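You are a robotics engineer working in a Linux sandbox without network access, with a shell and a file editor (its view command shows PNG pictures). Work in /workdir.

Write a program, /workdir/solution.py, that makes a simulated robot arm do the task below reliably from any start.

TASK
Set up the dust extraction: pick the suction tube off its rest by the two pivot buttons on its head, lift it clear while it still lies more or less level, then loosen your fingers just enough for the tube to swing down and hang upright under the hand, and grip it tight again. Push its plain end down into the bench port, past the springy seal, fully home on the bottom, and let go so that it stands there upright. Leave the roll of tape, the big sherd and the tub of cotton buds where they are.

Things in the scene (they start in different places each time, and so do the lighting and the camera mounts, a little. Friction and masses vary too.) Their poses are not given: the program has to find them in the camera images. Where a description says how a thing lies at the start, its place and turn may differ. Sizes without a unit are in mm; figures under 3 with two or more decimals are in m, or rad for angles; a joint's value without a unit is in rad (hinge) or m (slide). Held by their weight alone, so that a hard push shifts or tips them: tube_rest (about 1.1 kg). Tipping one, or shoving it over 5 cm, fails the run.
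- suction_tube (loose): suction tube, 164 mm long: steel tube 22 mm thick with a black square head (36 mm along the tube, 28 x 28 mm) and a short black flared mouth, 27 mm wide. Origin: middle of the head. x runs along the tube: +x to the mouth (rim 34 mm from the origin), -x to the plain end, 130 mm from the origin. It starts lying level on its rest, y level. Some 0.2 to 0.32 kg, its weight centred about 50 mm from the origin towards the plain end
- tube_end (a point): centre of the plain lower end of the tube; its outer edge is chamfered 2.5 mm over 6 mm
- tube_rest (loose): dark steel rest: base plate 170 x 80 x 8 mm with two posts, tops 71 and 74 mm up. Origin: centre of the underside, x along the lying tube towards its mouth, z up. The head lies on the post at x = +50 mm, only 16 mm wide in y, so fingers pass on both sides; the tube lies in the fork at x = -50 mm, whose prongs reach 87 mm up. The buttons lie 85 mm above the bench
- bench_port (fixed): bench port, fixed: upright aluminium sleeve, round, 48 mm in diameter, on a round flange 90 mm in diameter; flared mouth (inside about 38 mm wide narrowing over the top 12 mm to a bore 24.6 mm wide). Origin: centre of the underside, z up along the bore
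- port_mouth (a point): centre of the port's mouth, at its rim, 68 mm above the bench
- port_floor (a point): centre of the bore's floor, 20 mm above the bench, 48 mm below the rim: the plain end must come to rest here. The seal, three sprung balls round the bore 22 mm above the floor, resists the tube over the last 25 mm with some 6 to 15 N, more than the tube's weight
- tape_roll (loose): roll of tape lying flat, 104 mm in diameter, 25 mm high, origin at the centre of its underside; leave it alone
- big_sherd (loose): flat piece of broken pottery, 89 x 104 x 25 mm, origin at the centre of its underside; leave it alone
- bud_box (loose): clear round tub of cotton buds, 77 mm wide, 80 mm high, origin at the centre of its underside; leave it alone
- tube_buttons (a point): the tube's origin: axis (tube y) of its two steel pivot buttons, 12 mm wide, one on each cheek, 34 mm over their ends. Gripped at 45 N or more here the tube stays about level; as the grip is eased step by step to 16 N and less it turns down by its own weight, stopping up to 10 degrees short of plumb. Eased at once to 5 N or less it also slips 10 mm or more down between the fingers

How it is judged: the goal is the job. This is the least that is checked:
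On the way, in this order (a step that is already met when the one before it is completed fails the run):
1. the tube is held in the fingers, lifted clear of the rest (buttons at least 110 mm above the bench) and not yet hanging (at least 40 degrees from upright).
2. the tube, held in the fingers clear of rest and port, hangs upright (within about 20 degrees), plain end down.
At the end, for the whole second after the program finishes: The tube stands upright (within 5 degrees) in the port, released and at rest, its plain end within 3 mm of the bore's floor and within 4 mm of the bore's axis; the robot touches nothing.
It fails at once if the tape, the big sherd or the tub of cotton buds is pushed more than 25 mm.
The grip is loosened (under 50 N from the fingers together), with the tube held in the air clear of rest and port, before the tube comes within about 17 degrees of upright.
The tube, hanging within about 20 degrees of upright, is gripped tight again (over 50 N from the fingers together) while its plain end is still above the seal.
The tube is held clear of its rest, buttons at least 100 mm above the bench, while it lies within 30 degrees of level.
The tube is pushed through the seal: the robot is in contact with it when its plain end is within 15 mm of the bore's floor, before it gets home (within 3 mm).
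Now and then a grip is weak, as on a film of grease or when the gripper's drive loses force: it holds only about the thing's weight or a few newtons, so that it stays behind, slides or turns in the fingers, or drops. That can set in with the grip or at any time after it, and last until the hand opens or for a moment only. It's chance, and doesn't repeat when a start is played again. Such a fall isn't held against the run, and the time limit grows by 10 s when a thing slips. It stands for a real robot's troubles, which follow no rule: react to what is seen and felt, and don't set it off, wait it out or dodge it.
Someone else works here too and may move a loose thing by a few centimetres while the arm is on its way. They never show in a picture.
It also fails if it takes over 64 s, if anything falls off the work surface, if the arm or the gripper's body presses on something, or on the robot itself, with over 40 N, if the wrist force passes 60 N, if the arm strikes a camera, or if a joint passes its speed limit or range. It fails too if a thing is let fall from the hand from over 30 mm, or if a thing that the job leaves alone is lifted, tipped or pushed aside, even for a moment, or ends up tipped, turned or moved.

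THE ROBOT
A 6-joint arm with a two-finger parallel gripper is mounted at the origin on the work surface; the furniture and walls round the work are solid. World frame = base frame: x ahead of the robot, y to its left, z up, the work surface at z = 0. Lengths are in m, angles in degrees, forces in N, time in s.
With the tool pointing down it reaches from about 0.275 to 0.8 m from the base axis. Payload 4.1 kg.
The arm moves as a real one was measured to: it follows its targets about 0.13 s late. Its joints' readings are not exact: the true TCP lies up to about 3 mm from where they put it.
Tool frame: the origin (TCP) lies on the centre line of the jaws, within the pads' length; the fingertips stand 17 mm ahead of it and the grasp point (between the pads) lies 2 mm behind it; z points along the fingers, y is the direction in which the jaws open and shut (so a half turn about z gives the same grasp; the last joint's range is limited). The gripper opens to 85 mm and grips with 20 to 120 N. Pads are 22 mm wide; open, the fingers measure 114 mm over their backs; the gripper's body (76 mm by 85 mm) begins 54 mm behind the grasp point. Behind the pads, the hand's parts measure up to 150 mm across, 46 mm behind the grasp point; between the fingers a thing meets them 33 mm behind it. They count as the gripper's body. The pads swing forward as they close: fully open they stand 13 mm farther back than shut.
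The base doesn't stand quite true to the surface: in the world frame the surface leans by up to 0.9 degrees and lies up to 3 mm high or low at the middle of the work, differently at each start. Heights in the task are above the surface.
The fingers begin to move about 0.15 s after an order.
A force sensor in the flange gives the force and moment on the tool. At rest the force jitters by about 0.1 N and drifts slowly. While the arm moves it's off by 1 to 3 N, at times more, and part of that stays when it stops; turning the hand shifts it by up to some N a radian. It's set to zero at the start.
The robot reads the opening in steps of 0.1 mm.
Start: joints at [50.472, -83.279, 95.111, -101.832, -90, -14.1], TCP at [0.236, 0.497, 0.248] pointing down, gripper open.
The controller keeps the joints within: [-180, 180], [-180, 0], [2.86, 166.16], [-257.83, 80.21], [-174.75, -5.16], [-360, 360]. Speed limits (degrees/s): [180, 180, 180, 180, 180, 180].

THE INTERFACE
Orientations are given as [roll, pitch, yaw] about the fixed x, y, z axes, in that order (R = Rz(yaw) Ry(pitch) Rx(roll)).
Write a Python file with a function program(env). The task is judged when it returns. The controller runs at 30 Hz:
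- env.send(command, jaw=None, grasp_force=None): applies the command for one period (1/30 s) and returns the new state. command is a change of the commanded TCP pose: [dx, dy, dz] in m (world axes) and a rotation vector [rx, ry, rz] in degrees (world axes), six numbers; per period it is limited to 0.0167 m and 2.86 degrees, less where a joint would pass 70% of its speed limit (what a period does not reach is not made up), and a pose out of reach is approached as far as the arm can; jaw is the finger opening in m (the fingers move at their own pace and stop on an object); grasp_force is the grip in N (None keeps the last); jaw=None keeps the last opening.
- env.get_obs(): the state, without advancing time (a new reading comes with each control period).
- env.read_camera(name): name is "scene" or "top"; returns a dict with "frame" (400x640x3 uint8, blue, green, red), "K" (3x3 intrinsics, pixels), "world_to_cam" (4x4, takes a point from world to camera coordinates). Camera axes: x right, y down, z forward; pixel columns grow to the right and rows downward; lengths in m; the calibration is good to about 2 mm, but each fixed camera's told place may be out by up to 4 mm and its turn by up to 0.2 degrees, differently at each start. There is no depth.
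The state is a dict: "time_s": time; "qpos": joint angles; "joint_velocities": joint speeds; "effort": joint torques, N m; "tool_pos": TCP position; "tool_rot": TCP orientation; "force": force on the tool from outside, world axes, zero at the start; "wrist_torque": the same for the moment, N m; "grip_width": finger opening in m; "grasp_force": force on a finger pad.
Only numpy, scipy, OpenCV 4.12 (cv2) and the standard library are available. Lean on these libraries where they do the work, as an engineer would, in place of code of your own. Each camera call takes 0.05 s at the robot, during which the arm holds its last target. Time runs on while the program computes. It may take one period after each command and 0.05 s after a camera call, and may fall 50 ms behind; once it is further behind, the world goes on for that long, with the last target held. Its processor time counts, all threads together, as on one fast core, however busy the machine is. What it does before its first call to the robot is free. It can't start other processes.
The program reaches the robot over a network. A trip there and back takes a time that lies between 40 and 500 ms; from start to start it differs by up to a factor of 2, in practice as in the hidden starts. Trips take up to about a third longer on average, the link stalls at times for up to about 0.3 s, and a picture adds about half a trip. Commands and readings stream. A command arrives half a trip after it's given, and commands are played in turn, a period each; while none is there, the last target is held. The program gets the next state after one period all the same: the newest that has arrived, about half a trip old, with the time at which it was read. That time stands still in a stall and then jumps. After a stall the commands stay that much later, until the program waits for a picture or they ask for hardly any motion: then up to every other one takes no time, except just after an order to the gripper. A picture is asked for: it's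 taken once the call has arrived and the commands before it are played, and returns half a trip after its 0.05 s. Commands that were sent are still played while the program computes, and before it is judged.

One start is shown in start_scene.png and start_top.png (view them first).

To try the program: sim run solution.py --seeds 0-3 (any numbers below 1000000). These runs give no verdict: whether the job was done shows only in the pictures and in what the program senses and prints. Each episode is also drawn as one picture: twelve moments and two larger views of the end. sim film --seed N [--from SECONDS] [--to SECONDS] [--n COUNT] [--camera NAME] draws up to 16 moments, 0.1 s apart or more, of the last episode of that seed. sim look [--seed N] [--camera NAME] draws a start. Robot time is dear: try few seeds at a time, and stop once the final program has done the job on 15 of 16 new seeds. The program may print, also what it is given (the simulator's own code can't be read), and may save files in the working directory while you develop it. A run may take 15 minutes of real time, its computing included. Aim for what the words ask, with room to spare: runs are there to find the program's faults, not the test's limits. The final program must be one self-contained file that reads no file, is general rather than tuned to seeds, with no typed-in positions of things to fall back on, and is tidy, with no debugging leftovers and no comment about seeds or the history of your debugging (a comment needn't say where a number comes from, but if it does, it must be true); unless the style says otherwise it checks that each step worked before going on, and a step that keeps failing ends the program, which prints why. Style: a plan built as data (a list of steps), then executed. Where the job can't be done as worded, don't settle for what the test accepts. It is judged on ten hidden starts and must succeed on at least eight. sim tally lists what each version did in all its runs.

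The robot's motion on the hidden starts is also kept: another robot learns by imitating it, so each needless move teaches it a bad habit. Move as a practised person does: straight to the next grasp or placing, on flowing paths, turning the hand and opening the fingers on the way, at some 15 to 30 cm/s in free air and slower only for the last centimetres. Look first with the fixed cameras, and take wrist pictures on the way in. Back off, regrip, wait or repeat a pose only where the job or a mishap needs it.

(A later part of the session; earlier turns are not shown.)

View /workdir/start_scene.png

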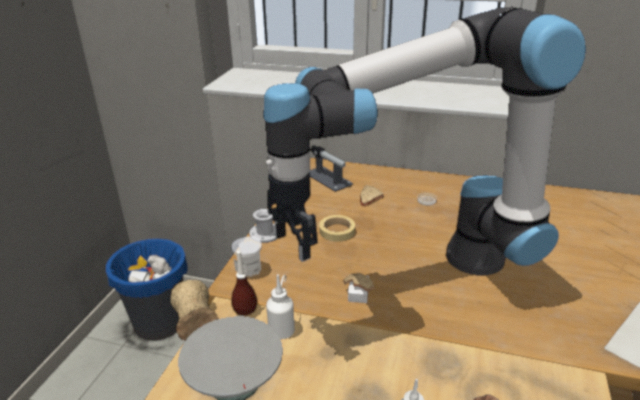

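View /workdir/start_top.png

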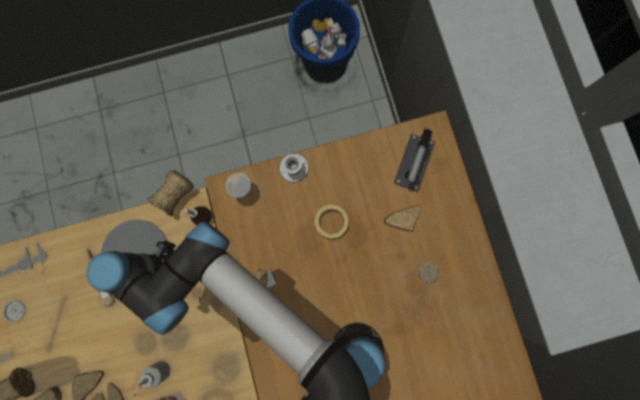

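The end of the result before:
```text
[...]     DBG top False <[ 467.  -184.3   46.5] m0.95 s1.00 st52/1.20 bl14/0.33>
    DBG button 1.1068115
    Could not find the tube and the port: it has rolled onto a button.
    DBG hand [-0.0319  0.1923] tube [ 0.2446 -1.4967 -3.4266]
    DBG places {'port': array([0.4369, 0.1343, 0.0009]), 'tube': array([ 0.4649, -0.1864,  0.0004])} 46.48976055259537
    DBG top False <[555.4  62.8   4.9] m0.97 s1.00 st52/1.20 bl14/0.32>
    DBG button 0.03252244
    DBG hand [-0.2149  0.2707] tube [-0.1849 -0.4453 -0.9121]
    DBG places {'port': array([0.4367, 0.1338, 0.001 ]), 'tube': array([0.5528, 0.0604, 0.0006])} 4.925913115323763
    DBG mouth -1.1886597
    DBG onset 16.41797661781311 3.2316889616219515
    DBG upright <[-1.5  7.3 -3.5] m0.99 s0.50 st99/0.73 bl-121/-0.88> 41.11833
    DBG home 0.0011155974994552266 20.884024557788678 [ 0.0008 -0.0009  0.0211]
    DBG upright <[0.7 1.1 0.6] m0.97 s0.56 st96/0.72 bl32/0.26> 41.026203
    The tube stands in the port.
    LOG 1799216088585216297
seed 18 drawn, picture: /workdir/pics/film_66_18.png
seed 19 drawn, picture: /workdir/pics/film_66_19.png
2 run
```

```bash
cd /workdir && (cat solution_dbg_v16.py wrap.py; cat <<'EOF'
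_sw=Job.check_hanging
def _bad(self):
    _sw(self)
    if not hasattr(self,'_b'):
        self._b=1; print('FAULT aim'); self.places['port']=self.places['port']+0.014*self.arm.rot[:,1]
AIM[0]=Step(AIM[0].name,_bad); PLAN[:]=REACH_OUT+PICK+AIM+SEAT
EOF
) > fE.py; (cat solution_dbg_v16.py wrap.py; cat <<'EOF'
_send=_Env.send
def _fsend(s,c,jaw=None,grasp_force=None):
    w=getattr(s,'w',0)
    if w==0 and s.tag()=='swing_upright' and jaw==0.0: s.w=w=1; print('FAULT weak')
    if w==1:
        if jaw is not None and jaw>0.05: s.w=2
        else: jaw=.034-7/27500
    return _send(s,c,jaw,grasp_force)
_Env.send=_fsend
EOF
) > fF.py; (sim run fE.py --seeds 24; sim run fF.py --seeds 25) 2>&1 | cut -c1-200 | grep -v "DBG \(port\|early\|misfit\|fit\)"
```

```text
seed 24: ran (16.27 s, 0.88 s of it while the program computed)
  peaks (forces smoothed over 0.04 s; joint_speed as a share of its limit): {'wrist_N': 25.56, 'joint_speed': 0.22}
  printed:
    DBG top True <[583.6   4.4  15.5] m0.98 s1.00 pl21/0.44 st57/1.19 bl13/0.27>
    DBG hand [-0.2079  0.1194] tube [ 4.3137 -7.5102 -0.9438]
    DBG places {'port': array([0.4774, 0.2426, 0.0032]), 'tube': array([0.5844, 0.0015, 0.0021])} 15.517487119153545
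    DBG mouth -1.2124925
    DBG onset 11.920280456542969 2.500619314432235
    DBG upright <[ 6.4  7.  -2.2] m0.99 s0.49 st101/0.70 bl-52/-0.55> 21.950684
    FAULT aim
    DBG home 0.001080994683596806 21.881459175382037 [-0.0068  0.009   0.0211]
    DBG upright <[-2.3  7.1  0.9] m0.95 s0.55 st84/0.46 bl37/0.30> 81.27924
    The tube stands in the port.
    LOG 1799216123379473994
seed 24 drawn, picture: /workdir/pics/film_67_24.png
1 run
seed 25: ran (20.87 s, 0.96 s of it while the program computed)
  peaks (forces smoothed over 0.04 s; joint_speed as a share of its limit): {'wrist_N': 25.62, 'joint_speed': 0.4}
  printed:
    DBG top True <[573.1  -4.8  -3.6] m0.99 s1.00 pl20/0.54 st52/1.39 bl16/0.36>
    DBG hand [3.2203 1.055 ] tube [6.4317 1.9031 0.9255]
    DBG places {'port': array([ 0.5318, -0.171 ,  0.0005]), 'tube': array([ 0.5781, -0.0028,  0.0003])} -3.649509106846377
    DBG mouth -1.1652308
    DBG onset 14.071104973554611 2.7707693234706205
    FAULT weak
    DBG upright <[0.1 5.9 6.6] m0.88 s0.50 st91/1.06 bl-36/-0.42> 8.671387
    Could not push the tube home: the grip did not tighten.
    DBG upright <[ -2.2 -17.7   0.6] m0.90 s0.62 st94/1.08 bl33/0.37> 7.059082
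    DBG home 0.0028660486158615175 20.084605665399422 [-0.0002 -0.0006  0.0229]
    DBG upright <[-2.6  1.7  1.9] m0.91 s0.59 st91/1.06 bl34/0.39> 2.503201
    The tube stands in the port.
    LOG 1799216151920132888
seed 25 drawn, picture: /workdir/pics/film_68_25.png
1 run
```

```bash
cd /workdir && sim run solution.py --seeds 100-107 2>&1 | cut -c1-200
```

```text
seed 100: ran (15.35 s, 0.92 s of it while the program computed)
  peaks (forces smoothed over 0.04 s; joint_speed as a share of its limit): {'wrist_N': 24.25, 'joint_speed': 0.53}
  printed:
    The tube stands in the port.
seed 101: ran (16.42 s, 0.78 s of it while the program computed)
  peaks (forces smoothed over 0.04 s; joint_speed as a share of its limit): {'wrist_N': 24.37, 'joint_speed': 0.22}
  printed:
    The tube stands in the port.
seed 102: ran (16.97 s, 0.88 s of it while the program computed)
  peaks (forces smoothed over 0.04 s; joint_speed as a share of its limit): {'wrist_N': 28.67, 'joint_speed': 0.42}
  printed:
    The tube stands in the port.
seed 103: ran (17.0 s, 0.89 s of it while the program computed)
  peaks (forces smoothed over 0.04 s; joint_speed as a share of its limit): {'wrist_N': 26.95, 'joint_speed': 0.25}
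  printed:
    The tube stands in the port.
seed 104: ran (15.68 s, 0.83 s of it while the program computed)
  peaks (forces smoothed over 0.04 s; joint_speed as a share of its limit): {'wrist_N': 28.87, 'joint_speed': 0.57}
  printed:
    The tube stands in the port.
seed 105: ran (16.27 s, 0.88 s of it while the program computed)
  peaks (forces smoothed over 0.04 s; joint_speed as a share of its limit): {'wrist_N': 28.91, 'joint_speed': 0.31}
  printed:
    The tube stands in the port.
seed 106: ran (16.87 s, 0.79 s of it while the program computed)
  peaks (forces smoothed over 0.04 s; joint_speed as a share of its limit): {'wrist_N': 30.77, 'joint_speed': 0.23}
  printed:
    The tube stands in the port.
seed 107: ran (15.92 s, 0.76 s of it while the program computed)
  peaks (forces smoothed over 0.04 s; joint_speed as a share of its limit): {'wrist_N': 27.08, 'joint_speed': 0.22}
  printed:
    The tube stands in the port.
seed 100 drawn, picture: /workdir/pics/film_76_100.png
seed 101 drawn, picture: /workdir/pics/film_76_101.png
seed 102 drawn, picture: /workdir/pics/film_76_102.png
seed 103 drawn, picture: /workdir/pics/film_76_103.png
seed 104 drawn, picture: /workdir/pics/film_76_104.png
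seed 105 drawn, picture: /workdir/pics/film_76_105.png
seed 106 drawn, picture: /workdir/pics/film_76_106.png
seed 107 drawn, picture: /workdir/pics/film_76_107.png
8 run
```

```bash
cd /workdir && sim run solution.py --seeds 108-115 2>&1 | cut -c1-200
```

View /workdir/pics/film_76_104.png

```text
seed 108: ran (17.71 s, 0.93 s of it while the program computed)
  peaks (forces smoothed over 0.04 s; joint_speed as a share of its limit): {'wrist_N': 24.89, 'joint_speed': 0.35}
  printed:
    The tube stands in the port.
seed 109: ran (16.8 s, 0.82 s of it while the program computed)
  peaks (forces smoothed over 0.04 s; joint_speed as a share of its limit): {'wrist_N': 24.68, 'joint_speed': 0.4}
  printed:
    The tube stands in the port.
seed 110: ran (17.42 s, 0.91 s of it while the program computed)
  peaks (forces smoothed over 0.04 s; joint_speed as a share of its limit): {'wrist_N': 25.92, 'joint_speed': 0.22}
  printed:
    The tube stands in the port.
seed 111: ran (16.0 s, 0.82 s of it while the program computed)
  peaks (forces smoothed over 0.04 s; joint_speed as a share of its limit): {'wrist_N': 28.42, 'joint_speed': 0.23}
  printed:
    The tube stands in the port.
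seed 112: ran (16.83 s, 0.81 s of it while the program computed)
  peaks (forces smoothed over 0.04 s; joint_speed as a share of its limit): {'wrist_N': 24.48, 'joint_speed': 0.34}
  printed:
    The tube stands in the port.
seed 113: ran (14.79 s, 0.79 s of it while the program computed)
  peaks (forces smoothed over 0.04 s; joint_speed as a share of its limit): {'wrist_N': 27.48, 'joint_speed': 0.29}
  printed:
    The tube stands in the port.
seed 114: ran (17.3 s, 0.83 s of it while the program computed)
  peaks (forces smoothed over 0.04 s; joint_speed as a share of its limit): {'wrist_N': 28.63, 'joint_speed': 0.21}
  printed:
    The tube stands in the port.
seed 115: ran (16.92 s, 0.78 s of it while the program computed)
  peaks (forces smoothed over 0.04 s; joint_speed as a share of its limit): {'wrist_N': 27.49, 'joint_speed': 0.23}
  printed:
    The tube stands in the port.
seed 108 drawn, picture: /workdir/pics/film_84_108.png
seed 109 drawn, picture: /workdir/pics/film_84_109.png
seed 110 drawn, picture: /workdir/pics/film_84_110.png
seed 111 drawn, picture: /workdir/pics/film_84_111.png
seed 112 drawn, picture: /workdir/pics/film_84_112.png
seed 113 drawn, picture: /workdir/pics/film_84_113.png
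seed 114 drawn, picture: /workdir/pics/film_84_114.png
seed 115 drawn, picture: /workdir/pics/film_84_115.png
8 run
```

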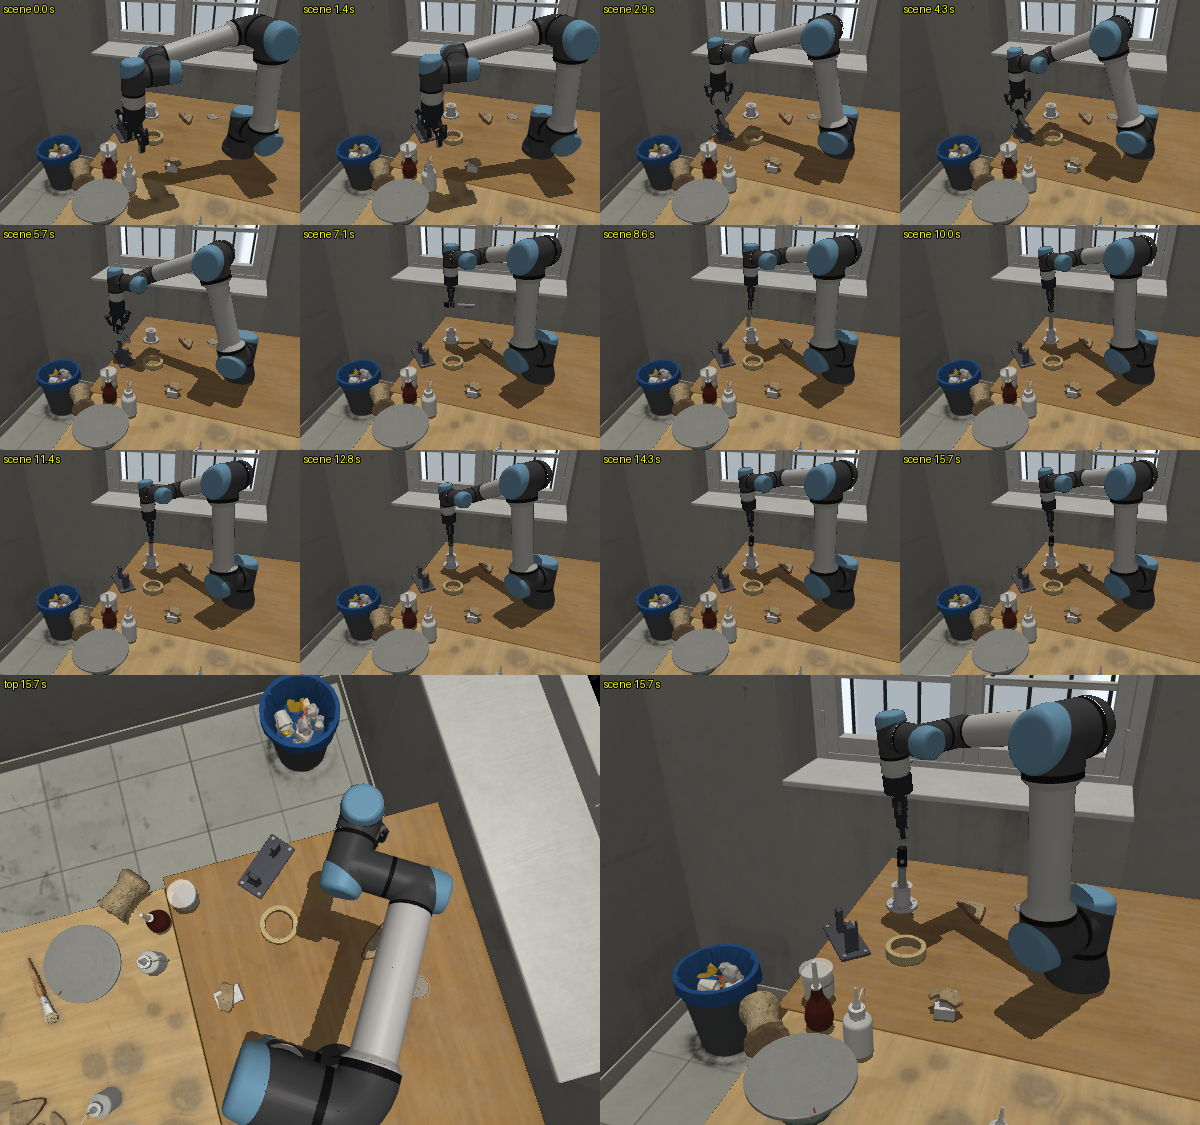

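```bash
cd /workdir && python - <<'EOF'
import cv2,glob,numpy as np
T=[]
for s in range(100,116):
    im=cv2.imread(glob.glob(f'pics/film_*_{s}.png')[0])[675+100:675+340,600+210:600+400]
    im=cv2.resize(im,None,fx=1.7,fy=1.7,interpolation=cv2.INTER_CUBIC); cv2.putText(im,str(s),(4,20),0,.7,(0,255,255),2); T.append(im)
cv2.imwrite('pics/ends.png',np.vstack([np.hstack(T[i:i+4]) for i in range(0,16,4)]))
EOF
sim tally | tail -8; grep -n -i "dbg\|seed\|open(" solution.py; wc -l solution.py
```

View /workdir/pics/ends.png

```text
version 13, fA.py: 1 runs, on seeds 9; peak wrist force 28 N, highest fall 156 mm, largest shift of a thing to be left alone 0 mm
version 14, fA.py: 6 runs, on seeds 18-23; peak wrist force 71 N, highest fall 167 mm, largest shift of a thing to be left alone 4 mm
version 15, fA.py: 4 runs, on seeds 18-21; peak wrist force 59 N, highest fall 178 mm, largest shift of a thing to be left alone 5 mm
version 16, fA.py: 2 runs, on seeds 19-20; peak wrist force 31 N, highest fall 193 mm, largest shift of a thing to be left alone 5 mm
version 17, fA.py: 2 runs, on seeds 18-19; peak wrist force 30 N, highest fall 157 mm, largest shift of a thing to be left alone 3 mm
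version 18, fE.py: 1 runs, on seeds 24; peak wrist force 26 N, highest fall 0 mm, largest shift of a thing to be left alone 0 mm
version 19, fF.py: 1 runs, on seeds 25; peak wrist force 26 N, highest fall 0 mm, largest shift of a thing to be left alone 0 mm
version 20, solution.py as it stands: 16 runs, on seeds 100-115; peak wrist force 31 N, highest fall 0 mm, largest shift of a thing to be left alone 0 mm
894:    def move_into_the_open(self):
1001 solution.py
```

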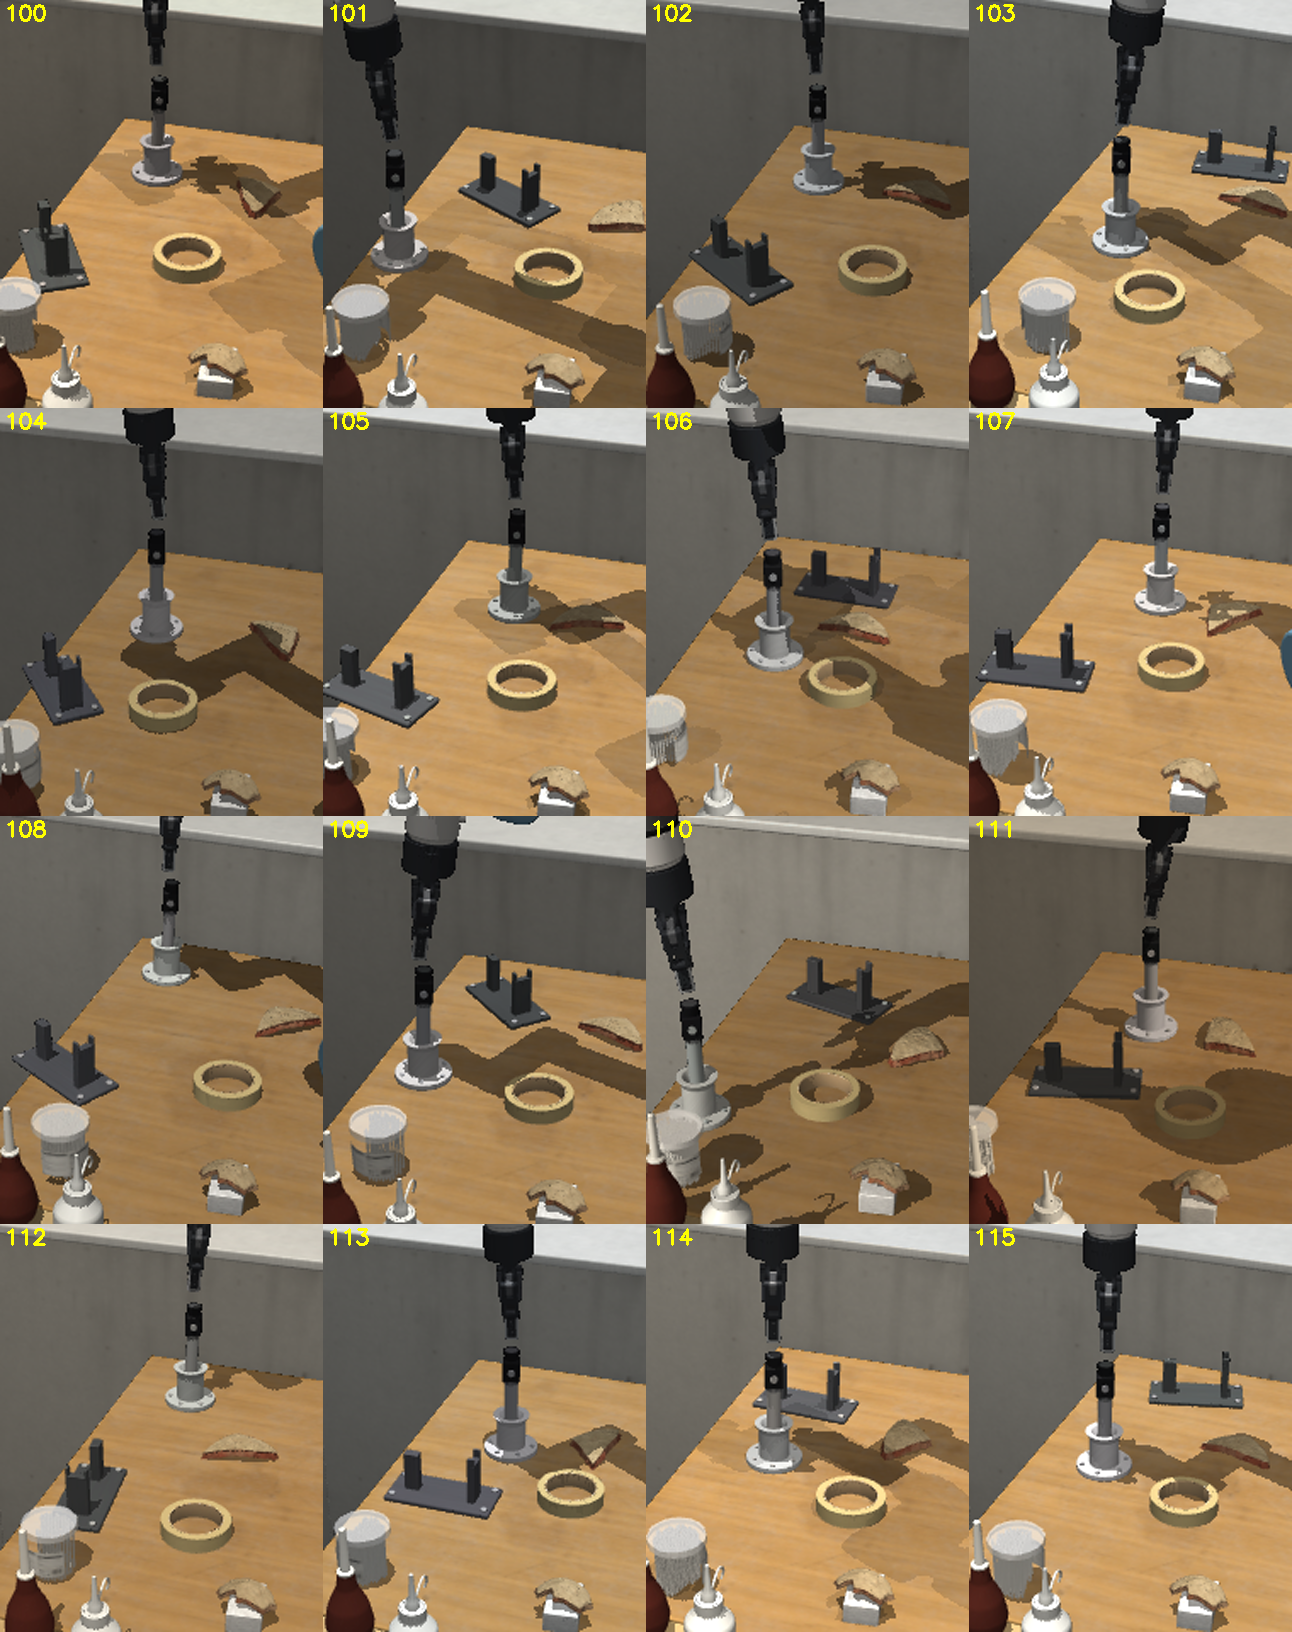

